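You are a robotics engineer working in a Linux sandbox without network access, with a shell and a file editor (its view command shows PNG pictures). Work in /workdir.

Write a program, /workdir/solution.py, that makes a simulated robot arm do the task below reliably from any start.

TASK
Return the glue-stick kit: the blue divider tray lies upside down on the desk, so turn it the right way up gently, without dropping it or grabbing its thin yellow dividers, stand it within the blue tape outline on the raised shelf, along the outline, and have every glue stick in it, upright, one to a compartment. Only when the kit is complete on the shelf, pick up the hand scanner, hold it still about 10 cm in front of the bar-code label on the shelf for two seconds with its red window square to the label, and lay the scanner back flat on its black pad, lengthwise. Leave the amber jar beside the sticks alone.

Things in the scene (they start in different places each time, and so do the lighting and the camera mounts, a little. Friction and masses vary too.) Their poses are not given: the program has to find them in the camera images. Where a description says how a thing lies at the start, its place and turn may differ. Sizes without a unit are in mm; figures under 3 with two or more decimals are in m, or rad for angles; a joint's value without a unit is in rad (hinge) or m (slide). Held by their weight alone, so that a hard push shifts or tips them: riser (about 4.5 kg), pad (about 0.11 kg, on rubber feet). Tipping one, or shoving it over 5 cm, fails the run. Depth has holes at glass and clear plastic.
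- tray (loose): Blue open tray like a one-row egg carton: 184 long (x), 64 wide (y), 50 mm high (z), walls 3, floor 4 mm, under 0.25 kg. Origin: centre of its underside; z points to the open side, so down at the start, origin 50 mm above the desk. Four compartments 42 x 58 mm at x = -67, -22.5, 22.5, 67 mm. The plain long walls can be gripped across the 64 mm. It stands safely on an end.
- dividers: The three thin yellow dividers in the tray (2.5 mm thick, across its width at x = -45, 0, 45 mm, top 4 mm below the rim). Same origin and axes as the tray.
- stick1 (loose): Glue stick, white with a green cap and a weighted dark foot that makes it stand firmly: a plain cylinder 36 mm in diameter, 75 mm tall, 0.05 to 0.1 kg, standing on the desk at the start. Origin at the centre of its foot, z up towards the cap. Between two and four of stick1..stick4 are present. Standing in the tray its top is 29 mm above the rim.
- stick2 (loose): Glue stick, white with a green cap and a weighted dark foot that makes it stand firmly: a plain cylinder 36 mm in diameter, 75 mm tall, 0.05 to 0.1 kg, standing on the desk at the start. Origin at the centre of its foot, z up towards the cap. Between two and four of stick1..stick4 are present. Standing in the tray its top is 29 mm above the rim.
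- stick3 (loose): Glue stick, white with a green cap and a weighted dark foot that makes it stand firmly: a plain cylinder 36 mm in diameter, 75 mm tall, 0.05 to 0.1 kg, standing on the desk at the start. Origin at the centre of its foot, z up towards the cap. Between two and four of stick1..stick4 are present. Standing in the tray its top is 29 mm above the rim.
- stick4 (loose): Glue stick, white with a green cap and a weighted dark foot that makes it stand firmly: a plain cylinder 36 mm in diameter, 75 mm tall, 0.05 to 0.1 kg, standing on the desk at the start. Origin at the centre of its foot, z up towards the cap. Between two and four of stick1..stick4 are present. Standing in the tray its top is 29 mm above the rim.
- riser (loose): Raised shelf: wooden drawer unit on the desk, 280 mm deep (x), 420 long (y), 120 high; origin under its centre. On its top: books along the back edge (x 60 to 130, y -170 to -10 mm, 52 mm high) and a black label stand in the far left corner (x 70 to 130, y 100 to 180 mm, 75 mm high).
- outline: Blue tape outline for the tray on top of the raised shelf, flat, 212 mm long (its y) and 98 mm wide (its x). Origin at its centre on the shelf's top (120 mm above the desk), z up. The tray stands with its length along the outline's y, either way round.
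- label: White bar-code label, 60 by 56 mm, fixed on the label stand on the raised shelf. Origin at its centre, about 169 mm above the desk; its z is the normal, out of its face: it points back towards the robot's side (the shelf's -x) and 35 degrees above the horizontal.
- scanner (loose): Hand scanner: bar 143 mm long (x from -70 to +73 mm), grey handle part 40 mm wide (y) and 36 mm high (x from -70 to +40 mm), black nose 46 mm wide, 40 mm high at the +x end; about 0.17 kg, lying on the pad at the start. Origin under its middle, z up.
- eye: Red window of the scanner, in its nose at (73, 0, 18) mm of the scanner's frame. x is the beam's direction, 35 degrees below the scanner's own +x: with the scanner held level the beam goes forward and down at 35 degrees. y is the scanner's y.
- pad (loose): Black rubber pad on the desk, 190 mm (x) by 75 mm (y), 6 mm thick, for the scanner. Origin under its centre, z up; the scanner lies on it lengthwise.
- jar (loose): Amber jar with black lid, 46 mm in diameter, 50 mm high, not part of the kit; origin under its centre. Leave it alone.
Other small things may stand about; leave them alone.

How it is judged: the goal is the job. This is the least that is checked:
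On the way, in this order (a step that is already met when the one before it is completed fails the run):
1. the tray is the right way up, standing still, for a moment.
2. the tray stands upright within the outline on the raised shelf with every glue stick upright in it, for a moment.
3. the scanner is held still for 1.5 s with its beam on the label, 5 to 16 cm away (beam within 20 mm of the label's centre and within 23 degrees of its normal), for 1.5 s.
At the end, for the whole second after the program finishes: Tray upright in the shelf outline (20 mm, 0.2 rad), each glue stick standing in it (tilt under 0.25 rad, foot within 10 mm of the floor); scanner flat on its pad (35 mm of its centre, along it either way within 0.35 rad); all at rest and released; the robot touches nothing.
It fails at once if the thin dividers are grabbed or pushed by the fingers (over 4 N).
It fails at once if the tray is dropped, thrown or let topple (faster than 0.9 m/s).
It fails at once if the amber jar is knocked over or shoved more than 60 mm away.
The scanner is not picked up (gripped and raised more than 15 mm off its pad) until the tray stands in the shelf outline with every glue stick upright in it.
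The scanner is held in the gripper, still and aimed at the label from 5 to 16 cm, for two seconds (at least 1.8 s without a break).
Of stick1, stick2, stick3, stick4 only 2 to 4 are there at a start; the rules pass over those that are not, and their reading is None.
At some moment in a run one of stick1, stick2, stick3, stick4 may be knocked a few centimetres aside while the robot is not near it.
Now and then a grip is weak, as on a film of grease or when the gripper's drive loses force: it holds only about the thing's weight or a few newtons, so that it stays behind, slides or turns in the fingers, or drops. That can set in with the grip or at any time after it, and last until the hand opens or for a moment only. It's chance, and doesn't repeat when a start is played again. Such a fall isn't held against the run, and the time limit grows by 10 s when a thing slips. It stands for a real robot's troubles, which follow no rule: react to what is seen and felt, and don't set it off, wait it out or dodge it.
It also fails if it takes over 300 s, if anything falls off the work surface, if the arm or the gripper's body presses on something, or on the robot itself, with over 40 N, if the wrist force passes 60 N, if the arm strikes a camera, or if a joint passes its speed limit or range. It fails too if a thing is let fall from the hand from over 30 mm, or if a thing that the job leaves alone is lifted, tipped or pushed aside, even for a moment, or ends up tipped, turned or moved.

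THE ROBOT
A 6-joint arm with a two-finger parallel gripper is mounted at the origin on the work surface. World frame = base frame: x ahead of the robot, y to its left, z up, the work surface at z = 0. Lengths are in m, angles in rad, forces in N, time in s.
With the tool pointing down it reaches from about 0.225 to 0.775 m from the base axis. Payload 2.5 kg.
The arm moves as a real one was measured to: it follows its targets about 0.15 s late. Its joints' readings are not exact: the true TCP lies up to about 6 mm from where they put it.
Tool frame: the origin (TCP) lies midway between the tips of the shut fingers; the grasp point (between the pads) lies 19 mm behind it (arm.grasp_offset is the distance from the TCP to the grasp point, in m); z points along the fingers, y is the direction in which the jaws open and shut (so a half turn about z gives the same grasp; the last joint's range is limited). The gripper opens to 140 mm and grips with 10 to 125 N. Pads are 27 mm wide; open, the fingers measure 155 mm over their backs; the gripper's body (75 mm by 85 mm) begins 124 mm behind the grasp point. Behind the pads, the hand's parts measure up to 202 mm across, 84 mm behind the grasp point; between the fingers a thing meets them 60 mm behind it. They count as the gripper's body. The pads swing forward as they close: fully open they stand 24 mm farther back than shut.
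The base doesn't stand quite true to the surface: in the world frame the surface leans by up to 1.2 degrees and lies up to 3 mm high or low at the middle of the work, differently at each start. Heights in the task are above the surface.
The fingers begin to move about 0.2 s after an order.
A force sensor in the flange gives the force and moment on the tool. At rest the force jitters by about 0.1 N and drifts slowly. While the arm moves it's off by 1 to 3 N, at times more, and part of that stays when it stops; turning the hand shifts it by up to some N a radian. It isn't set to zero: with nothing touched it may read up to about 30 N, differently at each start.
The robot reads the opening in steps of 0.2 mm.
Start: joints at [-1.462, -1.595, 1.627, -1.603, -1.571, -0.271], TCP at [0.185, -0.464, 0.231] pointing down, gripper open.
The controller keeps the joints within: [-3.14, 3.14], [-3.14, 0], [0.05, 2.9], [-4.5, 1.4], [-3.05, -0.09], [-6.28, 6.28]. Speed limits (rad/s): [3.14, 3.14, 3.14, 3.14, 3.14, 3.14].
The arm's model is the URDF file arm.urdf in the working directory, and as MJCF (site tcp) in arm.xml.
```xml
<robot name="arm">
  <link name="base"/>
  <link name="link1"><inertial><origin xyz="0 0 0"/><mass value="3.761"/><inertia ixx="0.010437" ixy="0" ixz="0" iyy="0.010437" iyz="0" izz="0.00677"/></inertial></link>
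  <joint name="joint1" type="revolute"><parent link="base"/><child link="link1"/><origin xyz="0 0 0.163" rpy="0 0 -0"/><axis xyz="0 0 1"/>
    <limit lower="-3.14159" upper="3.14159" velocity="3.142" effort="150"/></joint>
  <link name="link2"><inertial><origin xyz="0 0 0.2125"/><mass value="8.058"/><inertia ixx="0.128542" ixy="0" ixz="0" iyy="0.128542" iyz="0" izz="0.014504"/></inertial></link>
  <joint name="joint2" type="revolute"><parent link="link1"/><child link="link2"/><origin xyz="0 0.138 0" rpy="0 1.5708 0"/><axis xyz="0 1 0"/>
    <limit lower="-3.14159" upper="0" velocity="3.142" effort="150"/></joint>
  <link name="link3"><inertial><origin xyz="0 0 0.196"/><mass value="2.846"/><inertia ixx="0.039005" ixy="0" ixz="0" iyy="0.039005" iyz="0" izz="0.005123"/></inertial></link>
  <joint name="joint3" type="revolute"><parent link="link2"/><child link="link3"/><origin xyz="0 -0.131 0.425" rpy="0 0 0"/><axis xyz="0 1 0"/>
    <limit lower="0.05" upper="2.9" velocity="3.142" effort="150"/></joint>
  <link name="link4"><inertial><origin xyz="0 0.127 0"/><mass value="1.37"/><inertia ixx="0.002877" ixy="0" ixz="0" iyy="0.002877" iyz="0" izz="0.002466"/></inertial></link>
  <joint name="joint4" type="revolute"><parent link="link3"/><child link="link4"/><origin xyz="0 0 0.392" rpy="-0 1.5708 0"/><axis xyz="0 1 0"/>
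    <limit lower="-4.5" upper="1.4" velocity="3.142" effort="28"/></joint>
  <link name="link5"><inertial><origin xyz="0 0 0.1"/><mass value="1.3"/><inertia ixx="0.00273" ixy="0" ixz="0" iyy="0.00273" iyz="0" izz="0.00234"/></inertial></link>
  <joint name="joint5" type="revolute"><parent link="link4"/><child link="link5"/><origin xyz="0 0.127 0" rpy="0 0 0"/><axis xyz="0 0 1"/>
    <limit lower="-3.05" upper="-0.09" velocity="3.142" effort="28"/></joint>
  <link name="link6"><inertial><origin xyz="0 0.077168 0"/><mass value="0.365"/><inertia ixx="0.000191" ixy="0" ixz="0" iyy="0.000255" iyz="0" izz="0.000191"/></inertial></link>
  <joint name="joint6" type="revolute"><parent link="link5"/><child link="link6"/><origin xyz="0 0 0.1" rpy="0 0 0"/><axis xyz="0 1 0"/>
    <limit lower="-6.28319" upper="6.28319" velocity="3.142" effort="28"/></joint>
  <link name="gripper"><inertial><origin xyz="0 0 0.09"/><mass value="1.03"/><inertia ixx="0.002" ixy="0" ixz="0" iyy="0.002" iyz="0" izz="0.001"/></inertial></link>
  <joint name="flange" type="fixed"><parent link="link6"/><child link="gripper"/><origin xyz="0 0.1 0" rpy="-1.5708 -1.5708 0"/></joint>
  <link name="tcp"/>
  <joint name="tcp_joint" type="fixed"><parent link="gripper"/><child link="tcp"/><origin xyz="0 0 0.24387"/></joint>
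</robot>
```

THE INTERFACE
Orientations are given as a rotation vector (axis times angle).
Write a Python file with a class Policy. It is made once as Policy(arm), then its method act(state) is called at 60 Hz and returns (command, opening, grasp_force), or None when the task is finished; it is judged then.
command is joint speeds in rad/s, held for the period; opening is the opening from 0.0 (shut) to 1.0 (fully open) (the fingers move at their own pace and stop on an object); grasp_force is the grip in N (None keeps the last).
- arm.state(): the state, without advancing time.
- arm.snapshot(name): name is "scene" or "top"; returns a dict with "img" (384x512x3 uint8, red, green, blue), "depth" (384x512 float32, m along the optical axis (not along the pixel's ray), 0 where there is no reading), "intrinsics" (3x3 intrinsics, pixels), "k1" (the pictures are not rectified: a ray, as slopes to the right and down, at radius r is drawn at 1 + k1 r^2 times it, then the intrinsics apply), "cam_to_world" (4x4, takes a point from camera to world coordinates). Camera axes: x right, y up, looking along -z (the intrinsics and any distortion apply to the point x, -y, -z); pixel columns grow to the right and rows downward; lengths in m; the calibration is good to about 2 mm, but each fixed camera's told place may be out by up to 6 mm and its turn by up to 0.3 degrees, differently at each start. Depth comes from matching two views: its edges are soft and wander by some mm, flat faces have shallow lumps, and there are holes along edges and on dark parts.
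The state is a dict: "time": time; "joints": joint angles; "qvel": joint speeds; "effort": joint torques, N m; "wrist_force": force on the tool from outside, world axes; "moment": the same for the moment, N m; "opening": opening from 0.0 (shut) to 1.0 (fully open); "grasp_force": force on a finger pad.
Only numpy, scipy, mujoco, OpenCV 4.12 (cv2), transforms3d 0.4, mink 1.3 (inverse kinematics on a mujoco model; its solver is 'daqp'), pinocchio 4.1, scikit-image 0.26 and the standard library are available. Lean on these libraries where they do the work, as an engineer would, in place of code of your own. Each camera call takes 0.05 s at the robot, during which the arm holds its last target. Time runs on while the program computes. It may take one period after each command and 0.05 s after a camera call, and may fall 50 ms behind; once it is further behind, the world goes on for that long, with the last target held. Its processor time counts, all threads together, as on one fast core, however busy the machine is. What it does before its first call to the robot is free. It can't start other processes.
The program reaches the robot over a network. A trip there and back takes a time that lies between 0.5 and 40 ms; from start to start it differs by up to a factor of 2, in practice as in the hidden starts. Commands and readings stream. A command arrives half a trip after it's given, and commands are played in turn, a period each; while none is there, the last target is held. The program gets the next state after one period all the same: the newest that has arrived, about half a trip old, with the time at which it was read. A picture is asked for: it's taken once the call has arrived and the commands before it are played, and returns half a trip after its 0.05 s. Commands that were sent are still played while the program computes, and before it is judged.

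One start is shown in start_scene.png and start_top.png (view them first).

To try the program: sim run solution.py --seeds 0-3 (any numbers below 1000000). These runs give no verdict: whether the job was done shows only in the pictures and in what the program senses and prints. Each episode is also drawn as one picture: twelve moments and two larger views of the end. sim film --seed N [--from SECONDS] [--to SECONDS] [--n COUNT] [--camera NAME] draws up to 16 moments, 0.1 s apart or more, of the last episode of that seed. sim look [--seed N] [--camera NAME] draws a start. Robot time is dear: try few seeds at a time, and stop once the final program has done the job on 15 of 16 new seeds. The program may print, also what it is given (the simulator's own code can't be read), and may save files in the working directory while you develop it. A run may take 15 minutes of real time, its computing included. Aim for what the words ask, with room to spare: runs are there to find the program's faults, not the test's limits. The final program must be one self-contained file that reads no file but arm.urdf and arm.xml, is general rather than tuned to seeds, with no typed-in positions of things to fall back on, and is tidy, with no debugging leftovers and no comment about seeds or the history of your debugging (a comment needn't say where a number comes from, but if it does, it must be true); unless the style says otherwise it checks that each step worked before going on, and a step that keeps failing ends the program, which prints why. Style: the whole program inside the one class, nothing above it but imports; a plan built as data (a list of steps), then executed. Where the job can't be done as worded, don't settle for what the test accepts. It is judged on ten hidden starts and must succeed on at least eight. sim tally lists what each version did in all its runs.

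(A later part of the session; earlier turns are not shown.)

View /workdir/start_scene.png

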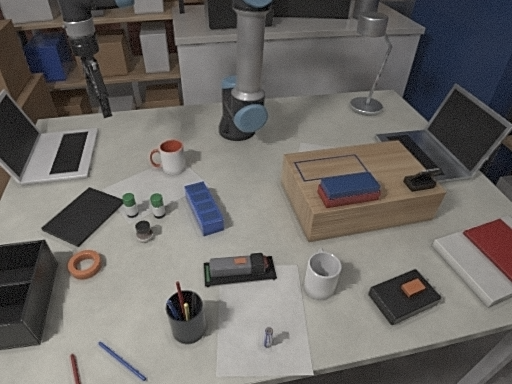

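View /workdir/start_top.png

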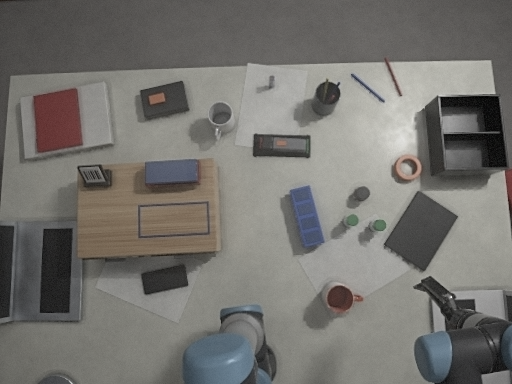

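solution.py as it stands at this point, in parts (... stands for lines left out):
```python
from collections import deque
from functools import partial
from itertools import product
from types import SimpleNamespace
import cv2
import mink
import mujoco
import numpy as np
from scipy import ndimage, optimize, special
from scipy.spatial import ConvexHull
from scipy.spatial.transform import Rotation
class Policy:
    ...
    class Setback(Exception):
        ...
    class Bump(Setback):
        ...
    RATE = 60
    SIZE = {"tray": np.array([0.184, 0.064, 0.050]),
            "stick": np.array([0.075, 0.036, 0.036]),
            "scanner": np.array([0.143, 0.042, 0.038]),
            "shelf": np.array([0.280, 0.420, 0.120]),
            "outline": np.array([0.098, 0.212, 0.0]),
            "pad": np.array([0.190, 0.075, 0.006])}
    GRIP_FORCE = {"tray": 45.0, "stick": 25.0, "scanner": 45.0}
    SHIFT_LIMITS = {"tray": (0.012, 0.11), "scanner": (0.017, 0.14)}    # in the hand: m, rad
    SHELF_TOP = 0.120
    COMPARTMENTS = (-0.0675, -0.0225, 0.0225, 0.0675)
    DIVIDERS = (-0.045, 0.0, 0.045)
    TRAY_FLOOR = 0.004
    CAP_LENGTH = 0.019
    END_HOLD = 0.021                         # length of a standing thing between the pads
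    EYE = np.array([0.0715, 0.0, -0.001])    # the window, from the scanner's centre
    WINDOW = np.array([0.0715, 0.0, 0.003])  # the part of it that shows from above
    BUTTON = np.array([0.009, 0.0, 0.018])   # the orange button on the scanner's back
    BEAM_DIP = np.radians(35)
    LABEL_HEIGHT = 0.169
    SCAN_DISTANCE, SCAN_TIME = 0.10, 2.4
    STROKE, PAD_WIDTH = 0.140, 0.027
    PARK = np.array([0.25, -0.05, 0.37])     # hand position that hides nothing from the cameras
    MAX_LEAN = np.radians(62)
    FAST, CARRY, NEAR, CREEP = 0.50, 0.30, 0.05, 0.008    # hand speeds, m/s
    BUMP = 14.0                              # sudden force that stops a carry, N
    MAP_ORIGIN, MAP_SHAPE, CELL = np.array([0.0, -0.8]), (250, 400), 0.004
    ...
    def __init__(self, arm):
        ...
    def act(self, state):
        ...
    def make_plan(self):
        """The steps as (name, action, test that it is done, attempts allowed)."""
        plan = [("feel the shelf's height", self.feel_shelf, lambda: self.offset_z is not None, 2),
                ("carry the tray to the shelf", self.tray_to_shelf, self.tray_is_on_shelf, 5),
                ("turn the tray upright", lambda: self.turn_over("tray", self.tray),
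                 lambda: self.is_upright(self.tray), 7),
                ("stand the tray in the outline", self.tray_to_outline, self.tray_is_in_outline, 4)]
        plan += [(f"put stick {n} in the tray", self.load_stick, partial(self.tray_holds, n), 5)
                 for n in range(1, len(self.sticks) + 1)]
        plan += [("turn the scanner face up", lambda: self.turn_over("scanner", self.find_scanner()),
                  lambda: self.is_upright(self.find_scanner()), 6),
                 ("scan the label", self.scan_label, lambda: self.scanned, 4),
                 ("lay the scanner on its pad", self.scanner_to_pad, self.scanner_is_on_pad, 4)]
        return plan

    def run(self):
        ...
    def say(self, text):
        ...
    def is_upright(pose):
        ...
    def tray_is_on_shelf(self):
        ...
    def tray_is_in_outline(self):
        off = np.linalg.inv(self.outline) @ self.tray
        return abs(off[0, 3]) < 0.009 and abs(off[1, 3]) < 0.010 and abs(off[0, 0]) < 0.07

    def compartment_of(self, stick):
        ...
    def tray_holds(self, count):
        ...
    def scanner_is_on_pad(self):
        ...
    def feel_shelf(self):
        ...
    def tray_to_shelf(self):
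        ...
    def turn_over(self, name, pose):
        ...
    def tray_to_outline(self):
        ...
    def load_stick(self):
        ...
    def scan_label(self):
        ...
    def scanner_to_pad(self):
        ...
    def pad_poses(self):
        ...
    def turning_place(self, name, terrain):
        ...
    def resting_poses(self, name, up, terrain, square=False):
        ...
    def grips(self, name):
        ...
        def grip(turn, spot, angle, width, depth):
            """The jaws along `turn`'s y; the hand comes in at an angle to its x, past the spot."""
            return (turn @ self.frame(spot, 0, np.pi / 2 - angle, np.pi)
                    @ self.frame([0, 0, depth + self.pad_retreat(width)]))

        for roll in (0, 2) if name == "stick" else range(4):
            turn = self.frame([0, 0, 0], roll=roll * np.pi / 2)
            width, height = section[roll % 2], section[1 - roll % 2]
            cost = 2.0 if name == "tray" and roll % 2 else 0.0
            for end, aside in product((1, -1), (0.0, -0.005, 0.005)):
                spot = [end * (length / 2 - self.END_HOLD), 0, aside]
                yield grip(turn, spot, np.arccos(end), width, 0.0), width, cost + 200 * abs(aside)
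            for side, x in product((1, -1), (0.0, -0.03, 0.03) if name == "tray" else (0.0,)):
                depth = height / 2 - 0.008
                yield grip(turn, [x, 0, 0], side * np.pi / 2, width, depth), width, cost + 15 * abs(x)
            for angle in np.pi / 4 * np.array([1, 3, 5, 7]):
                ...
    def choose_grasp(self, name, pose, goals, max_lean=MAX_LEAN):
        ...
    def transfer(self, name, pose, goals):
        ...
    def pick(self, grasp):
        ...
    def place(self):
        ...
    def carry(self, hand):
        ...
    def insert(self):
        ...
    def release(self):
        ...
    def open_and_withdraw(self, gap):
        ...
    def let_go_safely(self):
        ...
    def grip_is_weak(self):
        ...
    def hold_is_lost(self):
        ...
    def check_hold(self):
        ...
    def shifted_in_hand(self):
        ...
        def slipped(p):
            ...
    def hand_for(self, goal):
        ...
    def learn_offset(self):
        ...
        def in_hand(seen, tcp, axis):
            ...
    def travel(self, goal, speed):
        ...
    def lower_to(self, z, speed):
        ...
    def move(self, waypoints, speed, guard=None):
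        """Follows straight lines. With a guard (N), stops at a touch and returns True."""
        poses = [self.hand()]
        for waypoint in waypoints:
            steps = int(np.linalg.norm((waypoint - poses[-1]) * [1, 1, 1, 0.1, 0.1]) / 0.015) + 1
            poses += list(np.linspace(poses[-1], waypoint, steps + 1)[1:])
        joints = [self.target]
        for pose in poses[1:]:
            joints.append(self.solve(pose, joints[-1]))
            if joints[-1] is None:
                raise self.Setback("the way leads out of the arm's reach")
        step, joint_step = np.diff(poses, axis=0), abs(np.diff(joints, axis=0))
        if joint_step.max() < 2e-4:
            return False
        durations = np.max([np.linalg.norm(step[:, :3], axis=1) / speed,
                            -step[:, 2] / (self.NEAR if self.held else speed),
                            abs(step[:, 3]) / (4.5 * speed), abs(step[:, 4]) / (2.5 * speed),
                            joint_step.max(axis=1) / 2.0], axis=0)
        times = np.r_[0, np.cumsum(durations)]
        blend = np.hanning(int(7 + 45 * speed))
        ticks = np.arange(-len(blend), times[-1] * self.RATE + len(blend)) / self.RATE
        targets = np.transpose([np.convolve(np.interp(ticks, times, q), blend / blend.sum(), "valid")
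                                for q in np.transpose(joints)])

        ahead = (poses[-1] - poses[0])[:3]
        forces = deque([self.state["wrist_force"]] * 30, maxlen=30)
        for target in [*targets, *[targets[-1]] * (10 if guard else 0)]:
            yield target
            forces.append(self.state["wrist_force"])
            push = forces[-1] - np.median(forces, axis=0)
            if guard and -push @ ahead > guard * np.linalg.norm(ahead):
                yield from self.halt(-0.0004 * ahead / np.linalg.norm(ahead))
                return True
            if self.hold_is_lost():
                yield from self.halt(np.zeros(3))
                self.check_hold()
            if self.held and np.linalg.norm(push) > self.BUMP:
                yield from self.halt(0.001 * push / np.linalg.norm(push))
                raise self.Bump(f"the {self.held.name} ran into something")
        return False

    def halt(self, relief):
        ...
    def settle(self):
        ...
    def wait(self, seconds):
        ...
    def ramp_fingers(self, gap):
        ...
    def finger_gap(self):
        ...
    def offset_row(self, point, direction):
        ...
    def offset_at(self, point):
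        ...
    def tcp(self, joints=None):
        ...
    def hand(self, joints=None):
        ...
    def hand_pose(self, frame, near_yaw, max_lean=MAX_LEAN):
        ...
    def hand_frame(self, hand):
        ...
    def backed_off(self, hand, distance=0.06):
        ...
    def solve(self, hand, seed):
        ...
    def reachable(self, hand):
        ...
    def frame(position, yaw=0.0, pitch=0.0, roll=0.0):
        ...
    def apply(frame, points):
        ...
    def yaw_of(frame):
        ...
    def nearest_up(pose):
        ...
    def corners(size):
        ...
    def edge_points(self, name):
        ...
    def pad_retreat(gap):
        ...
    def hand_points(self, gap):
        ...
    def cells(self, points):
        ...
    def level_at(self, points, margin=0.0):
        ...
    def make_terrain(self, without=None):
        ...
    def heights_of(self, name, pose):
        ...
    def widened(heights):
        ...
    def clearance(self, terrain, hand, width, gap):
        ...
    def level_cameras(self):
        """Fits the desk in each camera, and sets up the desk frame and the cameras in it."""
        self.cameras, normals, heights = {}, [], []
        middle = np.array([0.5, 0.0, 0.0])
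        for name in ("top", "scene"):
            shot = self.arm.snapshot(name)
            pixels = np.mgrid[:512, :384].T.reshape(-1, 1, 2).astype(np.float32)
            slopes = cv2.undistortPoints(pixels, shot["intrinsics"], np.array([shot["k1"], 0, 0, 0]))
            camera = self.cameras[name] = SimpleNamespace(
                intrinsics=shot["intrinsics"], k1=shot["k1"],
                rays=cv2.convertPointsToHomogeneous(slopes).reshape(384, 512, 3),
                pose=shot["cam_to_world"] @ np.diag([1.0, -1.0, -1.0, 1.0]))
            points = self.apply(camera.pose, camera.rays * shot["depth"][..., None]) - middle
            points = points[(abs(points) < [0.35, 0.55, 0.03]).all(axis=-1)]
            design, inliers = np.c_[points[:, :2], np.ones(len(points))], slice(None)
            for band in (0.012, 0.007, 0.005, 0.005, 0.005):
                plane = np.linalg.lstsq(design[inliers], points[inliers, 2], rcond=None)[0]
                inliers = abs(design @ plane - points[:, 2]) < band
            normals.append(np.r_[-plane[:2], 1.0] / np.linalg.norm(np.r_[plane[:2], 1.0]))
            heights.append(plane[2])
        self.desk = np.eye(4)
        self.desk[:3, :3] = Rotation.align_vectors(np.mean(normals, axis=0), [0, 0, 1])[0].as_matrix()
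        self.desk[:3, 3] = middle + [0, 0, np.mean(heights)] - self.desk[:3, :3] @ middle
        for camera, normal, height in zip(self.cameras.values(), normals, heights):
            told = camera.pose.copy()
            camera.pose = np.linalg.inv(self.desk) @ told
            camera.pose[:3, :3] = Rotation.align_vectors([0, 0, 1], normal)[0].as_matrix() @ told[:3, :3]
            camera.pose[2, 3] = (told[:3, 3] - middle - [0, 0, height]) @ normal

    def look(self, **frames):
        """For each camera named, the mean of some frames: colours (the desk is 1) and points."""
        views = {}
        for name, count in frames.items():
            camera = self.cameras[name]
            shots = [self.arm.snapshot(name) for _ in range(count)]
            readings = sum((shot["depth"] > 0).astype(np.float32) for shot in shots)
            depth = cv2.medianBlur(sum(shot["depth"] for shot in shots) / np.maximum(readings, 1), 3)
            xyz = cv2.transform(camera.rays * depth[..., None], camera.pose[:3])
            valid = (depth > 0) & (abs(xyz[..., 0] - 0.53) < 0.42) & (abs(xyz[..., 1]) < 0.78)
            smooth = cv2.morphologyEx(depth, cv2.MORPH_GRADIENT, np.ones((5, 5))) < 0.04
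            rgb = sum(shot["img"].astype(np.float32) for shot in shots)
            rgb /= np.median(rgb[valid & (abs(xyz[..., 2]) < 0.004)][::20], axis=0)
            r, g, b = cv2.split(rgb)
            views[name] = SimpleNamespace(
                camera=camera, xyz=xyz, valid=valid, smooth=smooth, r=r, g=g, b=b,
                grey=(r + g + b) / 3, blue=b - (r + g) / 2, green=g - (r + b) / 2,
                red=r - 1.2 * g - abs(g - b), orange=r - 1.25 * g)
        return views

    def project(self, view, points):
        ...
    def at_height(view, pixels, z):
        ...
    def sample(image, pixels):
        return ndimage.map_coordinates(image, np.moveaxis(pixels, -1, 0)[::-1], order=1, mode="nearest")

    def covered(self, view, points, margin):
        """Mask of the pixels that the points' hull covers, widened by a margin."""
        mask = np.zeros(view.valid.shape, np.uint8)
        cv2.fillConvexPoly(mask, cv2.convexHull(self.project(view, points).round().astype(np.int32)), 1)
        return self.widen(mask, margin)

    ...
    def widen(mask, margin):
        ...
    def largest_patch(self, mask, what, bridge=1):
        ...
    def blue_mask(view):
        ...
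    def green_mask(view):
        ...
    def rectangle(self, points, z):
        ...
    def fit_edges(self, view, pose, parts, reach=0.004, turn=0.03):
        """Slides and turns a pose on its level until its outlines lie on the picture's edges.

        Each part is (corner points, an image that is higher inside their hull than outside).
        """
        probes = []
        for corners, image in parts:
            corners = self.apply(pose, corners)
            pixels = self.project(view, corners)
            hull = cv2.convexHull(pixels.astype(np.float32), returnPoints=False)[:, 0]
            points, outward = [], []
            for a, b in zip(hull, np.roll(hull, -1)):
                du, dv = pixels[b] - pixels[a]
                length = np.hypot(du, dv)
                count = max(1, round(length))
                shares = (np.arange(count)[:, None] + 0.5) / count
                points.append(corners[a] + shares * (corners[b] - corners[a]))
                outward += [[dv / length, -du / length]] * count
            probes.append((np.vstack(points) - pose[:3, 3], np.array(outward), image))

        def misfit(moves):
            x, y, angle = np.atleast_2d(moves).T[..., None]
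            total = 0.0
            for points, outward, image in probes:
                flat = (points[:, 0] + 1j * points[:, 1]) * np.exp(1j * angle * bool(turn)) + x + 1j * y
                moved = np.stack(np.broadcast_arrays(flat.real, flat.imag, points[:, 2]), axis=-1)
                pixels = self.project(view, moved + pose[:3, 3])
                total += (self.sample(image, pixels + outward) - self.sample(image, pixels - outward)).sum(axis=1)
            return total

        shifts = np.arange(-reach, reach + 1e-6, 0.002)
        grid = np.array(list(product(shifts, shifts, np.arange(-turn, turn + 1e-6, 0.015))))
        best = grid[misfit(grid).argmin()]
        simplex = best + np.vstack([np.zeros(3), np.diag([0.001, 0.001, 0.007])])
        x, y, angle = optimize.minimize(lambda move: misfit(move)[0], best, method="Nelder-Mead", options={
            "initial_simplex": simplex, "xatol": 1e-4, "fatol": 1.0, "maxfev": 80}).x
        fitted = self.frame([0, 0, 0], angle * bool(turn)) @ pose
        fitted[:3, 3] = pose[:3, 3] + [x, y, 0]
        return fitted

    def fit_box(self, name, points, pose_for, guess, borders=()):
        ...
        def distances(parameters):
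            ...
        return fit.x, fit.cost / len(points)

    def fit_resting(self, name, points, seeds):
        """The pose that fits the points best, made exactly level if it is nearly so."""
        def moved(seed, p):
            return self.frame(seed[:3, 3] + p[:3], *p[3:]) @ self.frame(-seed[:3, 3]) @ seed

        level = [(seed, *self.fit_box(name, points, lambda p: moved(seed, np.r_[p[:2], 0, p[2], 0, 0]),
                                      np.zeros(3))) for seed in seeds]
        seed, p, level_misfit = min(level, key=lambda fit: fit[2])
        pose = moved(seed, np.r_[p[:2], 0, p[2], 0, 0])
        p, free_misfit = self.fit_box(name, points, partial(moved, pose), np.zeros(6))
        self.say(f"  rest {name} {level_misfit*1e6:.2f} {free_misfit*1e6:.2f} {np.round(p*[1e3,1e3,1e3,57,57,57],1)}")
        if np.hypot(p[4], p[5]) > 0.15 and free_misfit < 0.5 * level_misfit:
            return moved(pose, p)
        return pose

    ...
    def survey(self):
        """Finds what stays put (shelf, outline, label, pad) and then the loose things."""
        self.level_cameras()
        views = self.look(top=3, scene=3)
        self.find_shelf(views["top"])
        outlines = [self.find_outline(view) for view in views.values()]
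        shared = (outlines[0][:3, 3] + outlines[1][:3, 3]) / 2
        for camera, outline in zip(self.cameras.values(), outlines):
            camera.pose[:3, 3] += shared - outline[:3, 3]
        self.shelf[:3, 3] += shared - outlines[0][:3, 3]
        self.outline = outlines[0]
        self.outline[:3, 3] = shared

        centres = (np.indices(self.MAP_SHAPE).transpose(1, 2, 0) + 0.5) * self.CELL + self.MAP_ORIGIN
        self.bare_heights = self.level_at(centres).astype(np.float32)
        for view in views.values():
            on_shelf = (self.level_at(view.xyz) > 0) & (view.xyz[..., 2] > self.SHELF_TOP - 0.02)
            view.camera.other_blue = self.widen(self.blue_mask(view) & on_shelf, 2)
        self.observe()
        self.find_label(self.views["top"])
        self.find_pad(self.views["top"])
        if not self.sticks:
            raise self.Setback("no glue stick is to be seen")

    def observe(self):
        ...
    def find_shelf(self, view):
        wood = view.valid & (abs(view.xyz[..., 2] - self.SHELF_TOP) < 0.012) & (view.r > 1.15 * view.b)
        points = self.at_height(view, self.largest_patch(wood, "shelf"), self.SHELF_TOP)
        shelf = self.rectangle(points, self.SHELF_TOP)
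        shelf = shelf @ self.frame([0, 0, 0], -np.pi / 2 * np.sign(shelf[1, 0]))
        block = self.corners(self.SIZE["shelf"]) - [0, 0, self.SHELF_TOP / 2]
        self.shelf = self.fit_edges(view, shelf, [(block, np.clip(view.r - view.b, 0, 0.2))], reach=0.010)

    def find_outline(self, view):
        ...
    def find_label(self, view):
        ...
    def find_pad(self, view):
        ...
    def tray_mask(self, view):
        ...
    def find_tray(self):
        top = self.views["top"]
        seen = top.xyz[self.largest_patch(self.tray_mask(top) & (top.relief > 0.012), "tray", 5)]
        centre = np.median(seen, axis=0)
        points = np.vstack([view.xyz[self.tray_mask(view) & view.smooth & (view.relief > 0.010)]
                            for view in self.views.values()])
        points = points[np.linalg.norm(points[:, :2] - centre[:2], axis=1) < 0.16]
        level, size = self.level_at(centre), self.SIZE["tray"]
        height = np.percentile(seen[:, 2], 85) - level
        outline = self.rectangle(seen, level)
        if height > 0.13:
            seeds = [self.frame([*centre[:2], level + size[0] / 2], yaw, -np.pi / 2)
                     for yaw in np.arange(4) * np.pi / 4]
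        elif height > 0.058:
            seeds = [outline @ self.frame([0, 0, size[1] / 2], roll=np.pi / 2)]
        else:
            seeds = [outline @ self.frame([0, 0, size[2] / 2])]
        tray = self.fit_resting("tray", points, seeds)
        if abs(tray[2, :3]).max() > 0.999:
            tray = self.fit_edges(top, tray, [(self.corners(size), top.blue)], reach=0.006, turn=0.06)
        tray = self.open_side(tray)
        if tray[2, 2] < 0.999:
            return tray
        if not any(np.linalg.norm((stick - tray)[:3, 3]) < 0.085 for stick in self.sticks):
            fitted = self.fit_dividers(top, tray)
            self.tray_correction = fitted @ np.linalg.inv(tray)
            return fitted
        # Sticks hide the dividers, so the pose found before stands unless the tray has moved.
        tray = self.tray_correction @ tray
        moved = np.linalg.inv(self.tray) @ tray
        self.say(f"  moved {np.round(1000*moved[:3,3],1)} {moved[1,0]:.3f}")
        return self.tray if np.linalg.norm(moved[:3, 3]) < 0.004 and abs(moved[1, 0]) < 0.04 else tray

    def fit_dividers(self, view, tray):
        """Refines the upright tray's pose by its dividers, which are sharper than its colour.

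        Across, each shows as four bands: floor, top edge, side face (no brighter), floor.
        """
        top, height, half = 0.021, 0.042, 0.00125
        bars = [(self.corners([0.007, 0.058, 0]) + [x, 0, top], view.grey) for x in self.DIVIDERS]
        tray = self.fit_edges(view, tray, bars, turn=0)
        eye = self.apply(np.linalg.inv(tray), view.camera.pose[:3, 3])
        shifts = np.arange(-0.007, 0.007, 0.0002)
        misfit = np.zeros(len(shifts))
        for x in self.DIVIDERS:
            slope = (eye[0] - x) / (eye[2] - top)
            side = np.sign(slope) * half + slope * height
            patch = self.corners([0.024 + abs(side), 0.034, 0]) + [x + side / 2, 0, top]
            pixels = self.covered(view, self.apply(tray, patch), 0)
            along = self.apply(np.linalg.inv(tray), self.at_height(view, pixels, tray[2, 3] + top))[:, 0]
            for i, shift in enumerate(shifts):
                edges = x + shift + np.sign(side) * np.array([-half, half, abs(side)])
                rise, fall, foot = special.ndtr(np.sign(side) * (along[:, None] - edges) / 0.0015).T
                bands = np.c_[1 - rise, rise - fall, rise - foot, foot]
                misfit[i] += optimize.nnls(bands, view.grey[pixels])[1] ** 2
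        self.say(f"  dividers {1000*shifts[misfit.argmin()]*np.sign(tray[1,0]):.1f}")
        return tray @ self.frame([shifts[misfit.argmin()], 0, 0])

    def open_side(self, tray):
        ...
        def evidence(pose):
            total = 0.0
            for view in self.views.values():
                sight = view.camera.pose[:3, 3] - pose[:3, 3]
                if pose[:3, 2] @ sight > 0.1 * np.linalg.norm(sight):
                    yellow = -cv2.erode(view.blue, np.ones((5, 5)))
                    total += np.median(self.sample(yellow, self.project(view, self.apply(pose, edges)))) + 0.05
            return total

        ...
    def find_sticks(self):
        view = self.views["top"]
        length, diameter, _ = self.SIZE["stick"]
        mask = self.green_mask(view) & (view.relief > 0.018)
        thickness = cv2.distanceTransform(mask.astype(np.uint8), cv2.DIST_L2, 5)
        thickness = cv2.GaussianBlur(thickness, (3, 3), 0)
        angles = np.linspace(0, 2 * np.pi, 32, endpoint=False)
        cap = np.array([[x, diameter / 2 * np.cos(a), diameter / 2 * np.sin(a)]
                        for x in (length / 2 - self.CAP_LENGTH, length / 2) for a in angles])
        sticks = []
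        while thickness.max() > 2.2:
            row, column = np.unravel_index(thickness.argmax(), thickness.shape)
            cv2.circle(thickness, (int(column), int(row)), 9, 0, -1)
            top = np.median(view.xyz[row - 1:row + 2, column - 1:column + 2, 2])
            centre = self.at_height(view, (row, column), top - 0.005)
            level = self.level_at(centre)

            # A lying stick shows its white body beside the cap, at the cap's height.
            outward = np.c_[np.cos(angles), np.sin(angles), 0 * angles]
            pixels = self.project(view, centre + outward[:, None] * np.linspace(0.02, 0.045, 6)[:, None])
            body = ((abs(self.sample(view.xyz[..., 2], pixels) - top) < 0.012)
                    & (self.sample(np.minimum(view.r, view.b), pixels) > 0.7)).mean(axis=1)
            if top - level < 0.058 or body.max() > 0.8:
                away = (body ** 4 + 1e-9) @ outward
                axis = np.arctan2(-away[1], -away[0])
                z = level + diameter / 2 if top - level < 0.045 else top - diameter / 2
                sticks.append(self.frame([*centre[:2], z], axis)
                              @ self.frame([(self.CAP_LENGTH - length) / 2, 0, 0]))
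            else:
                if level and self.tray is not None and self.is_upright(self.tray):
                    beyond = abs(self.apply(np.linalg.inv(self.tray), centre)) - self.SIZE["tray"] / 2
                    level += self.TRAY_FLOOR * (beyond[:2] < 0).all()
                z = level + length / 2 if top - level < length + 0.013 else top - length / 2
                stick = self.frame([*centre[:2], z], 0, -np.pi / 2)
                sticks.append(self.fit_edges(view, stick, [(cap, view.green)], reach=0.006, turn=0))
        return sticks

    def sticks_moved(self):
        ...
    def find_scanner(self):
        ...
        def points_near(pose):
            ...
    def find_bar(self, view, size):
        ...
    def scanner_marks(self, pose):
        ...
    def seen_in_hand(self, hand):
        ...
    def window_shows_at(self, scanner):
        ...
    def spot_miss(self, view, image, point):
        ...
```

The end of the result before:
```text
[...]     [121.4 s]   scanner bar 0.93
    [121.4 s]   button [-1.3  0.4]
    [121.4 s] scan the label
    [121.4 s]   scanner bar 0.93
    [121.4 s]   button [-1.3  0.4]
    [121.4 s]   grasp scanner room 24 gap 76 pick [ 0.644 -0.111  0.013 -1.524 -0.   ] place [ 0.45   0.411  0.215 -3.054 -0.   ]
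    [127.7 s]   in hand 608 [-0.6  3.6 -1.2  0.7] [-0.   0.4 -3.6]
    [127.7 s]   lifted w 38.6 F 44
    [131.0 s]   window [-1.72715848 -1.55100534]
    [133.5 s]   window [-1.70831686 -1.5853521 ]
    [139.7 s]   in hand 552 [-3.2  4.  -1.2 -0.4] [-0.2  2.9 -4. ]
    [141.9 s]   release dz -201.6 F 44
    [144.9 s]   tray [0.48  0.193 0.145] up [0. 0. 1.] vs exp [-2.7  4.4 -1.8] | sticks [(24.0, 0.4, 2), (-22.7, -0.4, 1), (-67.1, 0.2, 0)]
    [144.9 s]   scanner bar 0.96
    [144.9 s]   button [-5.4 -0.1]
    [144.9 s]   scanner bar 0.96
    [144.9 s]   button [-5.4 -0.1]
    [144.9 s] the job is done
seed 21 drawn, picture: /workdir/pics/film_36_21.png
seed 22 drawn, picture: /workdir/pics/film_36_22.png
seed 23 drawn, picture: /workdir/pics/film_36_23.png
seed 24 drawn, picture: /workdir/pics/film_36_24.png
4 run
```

```bash
cd /workdir && python3 - <<'E'
exec(open('dev/ed.py').read())
import re
rep('''        return abs(off[0, 3]) < 0.009 and abs(off[1, 3]) < 0.010 and abs(off[0, 0]) < 0.07
''','''        slack, skew = (0.011, 0.09) if self.tray_holds(1) else (0.007, 0.06)
        return abs(off[:2, 3]).max() < slack and abs(off[0, 0]) < skew
''')
open('dev/with_prints.py','w').write(s)
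s,n=re.subn(r'^ *self\.say\(f"  .*\n','',s,flags=re.M); print(n)
save()
E
grep -n 'say(\|dbg\|print' solution.py; python3 -m pyflakes solution.py 2>&1 | head; awk 'length>100{print FILENAME": "FNR": "length}' solution.py
python3 - <<'E'
import ast,re
s=open('/workdir/solution.py').read()
t=ast.parse(s)
c=[n for n in t.body if isinstance(n,ast.ClassDef)][0]
names=[n.name for n in c.body if isinstance(n,(ast.FunctionDef,ast.ClassDef))]
for n in c.body:
    if isinstance(n,ast.Assign):
        names+= [x.id for x in ast.walk(n.targets[0]) if isinstance(x,ast.Name)]
for n in names:
    if len(re.findall(r'\b'+n+r'\b',s))<2: print('unused',n)
for n in 'deque partial product SimpleNamespace cv2 mink mujoco ndimage optimize special ConvexHull Rotation'.split():
    if len(re.findall(r'\b'+n+r'\b',s))<2: print('unused import',n)
E
grep -n "expected" solution.py
```

```text
12
122:                self.say(name)
126:                    self.say(f"setback: {setback}")
131:            self.say("the job is done")
133:            self.say(f"stopping: {setback}")
135:    def say(self, text):
136:        print(f"[{self.state['time']:5.1f} s] {text}")
239:            self.say("the scanner was not seen to stay on the label")
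256:        footprint = self.edge_points(name)
258:                if terrain[4][self.cells(self.apply(spot, footprint))].max() < self.SHELF_TOP + 0.02)
399:            self.say(str(bump))
447:                self.say(f"setback: {setback}")
486:        self.say(f"the {held.name} has shifted in the hand")
solution.py: 105: 101
solution.py: 258: 101
solution.py: 292: 102
solution.py: 569: 101
solution.py: 789: 101
solution.py: 803: 102
solution.py: 808: 105
solution.py: 818: 101
solution.py: 847: 104
solution.py: 852: 104
solution.py: 904: 104
solution.py: 907: 114
solution.py: 914: 107
solution.py: 949: 103
solution.py: 973: 101
solution.py: 1000: 103
solution.py: 1005: 106
solution.py: 1053: 102
solution.py: 1064: 102
solution.py: 1082: 105
solution.py: 1100: 111
solution.py: 1124: 105
solution.py: 1135: 102
unused __init__
unused act
78:        self.expected = {}
431:        pose = self.expected[held.name] = self.hand_frame(self.hand()) @ np.linalg.inv(held.grip)
1161:        seed = self.expected.get("scanner")
```

```bash
cd /workdir && python3 - <<'E'
exec(open('dev/ed.py').read())
rep("        self.expected = {}\n","        self.last_left = {}\n")
rep('''        pose = self.expected[held.name] = self.hand_frame(self.hand()) @ np.linalg.inv(held.grip)''','''        pose = self.last_left[held.name] = self.hand_frame(self.hand()) @ np.linalg.inv(held.grip)''')
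rep('self.expected.get("scanner")','self.last_left.get("scanner")')
rep('''        plan += [("turn the scanner face up", lambda: self.turn_over("scanner", self.find_scanner()),
''','''        plan += [("turn the scanner face up",
                  lambda: self.turn_over("scanner", self.find_scanner()),
''')
rep('''        footprint = self.edge_points(name)
        free = (spot for spot in spots
                if terrain[4][self.cells(self.apply(spot, footprint))].max() < self.SHELF_TOP + 0.02)
''','''        footprint, limit = self.edge_points(name), self.SHELF_TOP + 0.02
        free = (spot for spot in spots
                if terrain[4][self.cells(self.apply(spot, footprint))].max() < limit)
''')
rep('''                depth = height / 2 - 0.008
                yield grip(turn, [x, 0, 0], side * np.pi / 2, width, depth), width, cost + 15 * abs(x)
''','''                yield (grip(turn, [x, 0, 0], side * np.pi / 2, width, height / 2 - 0.008),
                       width, cost + 15 * abs(x))
''')
rep('''        targets = np.transpose([np.convolve(np.interp(ticks, times, q), blend / blend.sum(), "valid")
''','''        blend /= blend.sum()
        targets = np.transpose([np.convolve(np.interp(ticks, times, q), blend, "valid")
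''')
rep('''            slopes = cv2.undistortPoints(pixels, shot["intrinsics"], np.array([shot["k1"], 0, 0, 0]))
''','''            distortion = np.array([shot["k1"], 0, 0, 0])
            slopes = cv2.undistortPoints(pixels, shot["intrinsics"], distortion)
''')
rep('''        self.desk[:3, :3] = Rotation.align_vectors(np.mean(normals, axis=0), [0, 0, 1])[0].as_matrix()
''','''        tilt, _ = Rotation.align_vectors(np.mean(normals, axis=0), [0, 0, 1])
        self.desk[:3, :3] = tilt.as_matrix()
''')
rep('''            camera.pose[:3, :3] = Rotation.align_vectors([0, 0, 1], normal)[0].as_matrix() @ told[:3, :3]
''','''            levelling, _ = Rotation.align_vectors([0, 0, 1], normal)
            camera.pose[:3, :3] = levelling.as_matrix() @ told[:3, :3]
''')
rep('''            depth = cv2.medianBlur(sum(shot["depth"] for shot in shots) / np.maximum(readings, 1), 3)
''','''            depth = sum(shot["depth"] for shot in shots) / np.maximum(readings, 1)
            depth = cv2.medianBlur(depth, 3)
''')
rep('''        return ndimage.map_coordinates(image, np.moveaxis(pixels, -1, 0)[::-1], order=1, mode="nearest")
''','''        rows_and_columns = np.moveaxis(pixels, -1, 0)[::-1]
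        return ndimage.map_coordinates(image, rows_and_columns, order=1, mode="nearest")
''')
rep('''        mask = np.zeros(view.valid.shape, np.uint8)
        cv2.fillConvexPoly(mask, cv2.convexHull(self.project(view, points).round().astype(np.int32)), 1)
        return self.widen(mask, margin)
''','''        hull = cv2.convexHull(self.project(view, points).round().astype(np.int32))
        return self.widen(cv2.fillConvexPoly(np.zeros(view.valid.shape, np.uint8), hull, 1), margin)
''')
rep('''                flat = (points[:, 0] + 1j * points[:, 1]) * np.exp(1j * angle * bool(turn)) + x + 1j * y
''','''                flat = (points[:, 0] + 1j * points[:, 1]) * np.exp(1j * angle * bool(turn))
                flat = flat + x + 1j * y
''')
rep('''                total += (self.sample(image, pixels + outward) - self.sample(image, pixels - outward)).sum(axis=1)
''','''                rise = self.sample(image, pixels + outward) - self.sample(image, pixels - outward)
                total += rise.sum(axis=1)
''')
rep('''        x, y, angle = optimize.minimize(lambda move: misfit(move)[0], best, method="Nelder-Mead", options={
            "initial_simplex": simplex, "xatol": 1e-4, "fatol": 1.0, "maxfev": 80}).x
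''','''        x, y, angle = optimize.minimize(
            lambda move: misfit(move)[0], best, method="Nelder-Mead",
            options={"initial_simplex": simplex, "xatol": 1e-4, "fatol": 1.0, "maxfev": 80}).x
''')
rep('''        level = [(seed, *self.fit_box(name, points, lambda p: moved(seed, np.r_[p[:2], 0, p[2], 0, 0]),
                                      np.zeros(3))) for seed in seeds]
        seed, p, level_misfit = min(level, key=lambda fit: fit[2])
        pose = moved(seed, np.r_[p[:2], 0, p[2], 0, 0])
''','''        def slid(seed, p):
            return moved(seed, np.r_[p[:2], 0, p[2], 0, 0])

        level = [(seed, *self.fit_box(name, points, partial(slid, seed), np.zeros(3)))
                 for seed in seeds]
        seed, p, level_misfit = min(level, key=lambda fit: fit[2])
        pose = slid(seed, p)
''')
rep('''        centres = (np.indices(self.MAP_SHAPE).transpose(1, 2, 0) + 0.5) * self.CELL + self.MAP_ORIGIN
''','''        cells = np.indices(self.MAP_SHAPE).transpose(1, 2, 0)
        centres = (cells + 0.5) * self.CELL + self.MAP_ORIGIN
''')
rep('''        wood = view.valid & (abs(view.xyz[..., 2] - self.SHELF_TOP) < 0.012) & (view.r > 1.15 * view.b)
''','''        level = view.valid & (abs(view.xyz[..., 2] - self.SHELF_TOP) < 0.012)
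        wood = level & (view.r > 1.15 * view.b)
''')
rep('''        self.shelf = self.fit_edges(view, shelf, [(block, np.clip(view.r - view.b, 0, 0.2))], reach=0.010)
''','''        brown = np.clip(view.r - view.b, 0, 0.2)
        self.shelf = self.fit_edges(view, shelf, [(block, brown)], reach=0.010)
''')
rep('''        return self.tray if np.linalg.norm(moved[:3, 3]) < 0.004 and abs(moved[1, 0]) < 0.04 else tray
''','''        in_place = np.linalg.norm(moved[:3, 3]) < 0.004 and abs(moved[1, 0]) < 0.04
        return self.tray if in_place else tray
''')
rep('''            along = self.apply(np.linalg.inv(tray), self.at_height(view, pixels, tray[2, 3] + top))[:, 0]
''','''            points = self.at_height(view, pixels, tray[2, 3] + top)
            along = self.apply(np.linalg.inv(tray), points)[:, 0]
''')
rep('''                    total += np.median(self.sample(yellow, self.project(view, self.apply(pose, edges)))) + 0.05
''','''                    pixels = self.project(view, self.apply(pose, edges))
                    total += np.median(self.sample(yellow, pixels)) + 0.05
''')
rep('''            pixels = self.project(view, centre + outward[:, None] * np.linspace(0.02, 0.045, 6)[:, None])
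''','''            spokes = outward[:, None] * np.linspace(0.02, 0.045, 6)[:, None]
            pixels = self.project(view, centre + spokes)
''')
rep('''                    beyond = abs(self.apply(np.linalg.inv(self.tray), centre)) - self.SIZE["tray"] / 2
                    level += self.TRAY_FLOOR * (beyond[:2] < 0).all()
''','''                    in_tray = abs(self.apply(np.linalg.inv(self.tray), centre))[:2]
                    level += self.TRAY_FLOOR * (in_tray < self.SIZE["tray"][:2] / 2).all()
''')
save()
E
awk 'length>100{print FILENAME": "FNR": "$0}' solution.py; sed -n 965,1000p solution.py
```

```text
solution.py: 1068:             tray = self.fit_edges(top, tray, [(self.corners(size), top.blue)], reach=0.006, turn=0.06)
        p, free_misfit = self.fit_box(name, points, partial(moved, pose), np.zeros(6))
        if np.hypot(p[4], p[5]) > 0.15 and free_misfit < 0.5 * level_misfit:
            return moved(pose, p)
        return pose

    # ------------------------------------------------------------------ finding things

    def survey(self):
        """Finds what stays put (shelf, outline, label, pad) and then the loose things."""
        self.level_cameras()
        views = self.look(top=3, scene=3)
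        self.find_shelf(views["top"])
        outlines = [self.find_outline(view) for view in views.values()]
        shared = (outlines[0][:3, 3] + outlines[1][:3, 3]) / 2
        for camera, outline in zip(self.cameras.values(), outlines):
            camera.pose[:3, 3] += shared - outline[:3, 3]
        self.shelf[:3, 3] += shared - outlines[0][:3, 3]
        self.outline = outlines[0]
        self.outline[:3, 3] = shared

        cells = np.indices(self.MAP_SHAPE).transpose(1, 2, 0)
        centres = (cells + 0.5) * self.CELL + self.MAP_ORIGIN
        self.bare_heights = self.level_at(centres).astype(np.float32)
        for view in views.values():
            on_shelf = (self.level_at(view.xyz) > 0) & (view.xyz[..., 2] > self.SHELF_TOP - 0.02)
            view.camera.other_blue = self.widen(self.blue_mask(view) & on_shelf, 2)
        self.observe()
        self.find_label(self.views["top"])
        self.find_pad(self.views["top"])
        if not self.sticks:
            raise self.Setback("no glue stick is to be seen")

    def observe(self):
        """A look with the arm out of the way: the terrain, the tray and the sticks."""
        self.views = self.look(top=3, scene=2)
        hand = self.hand()
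```

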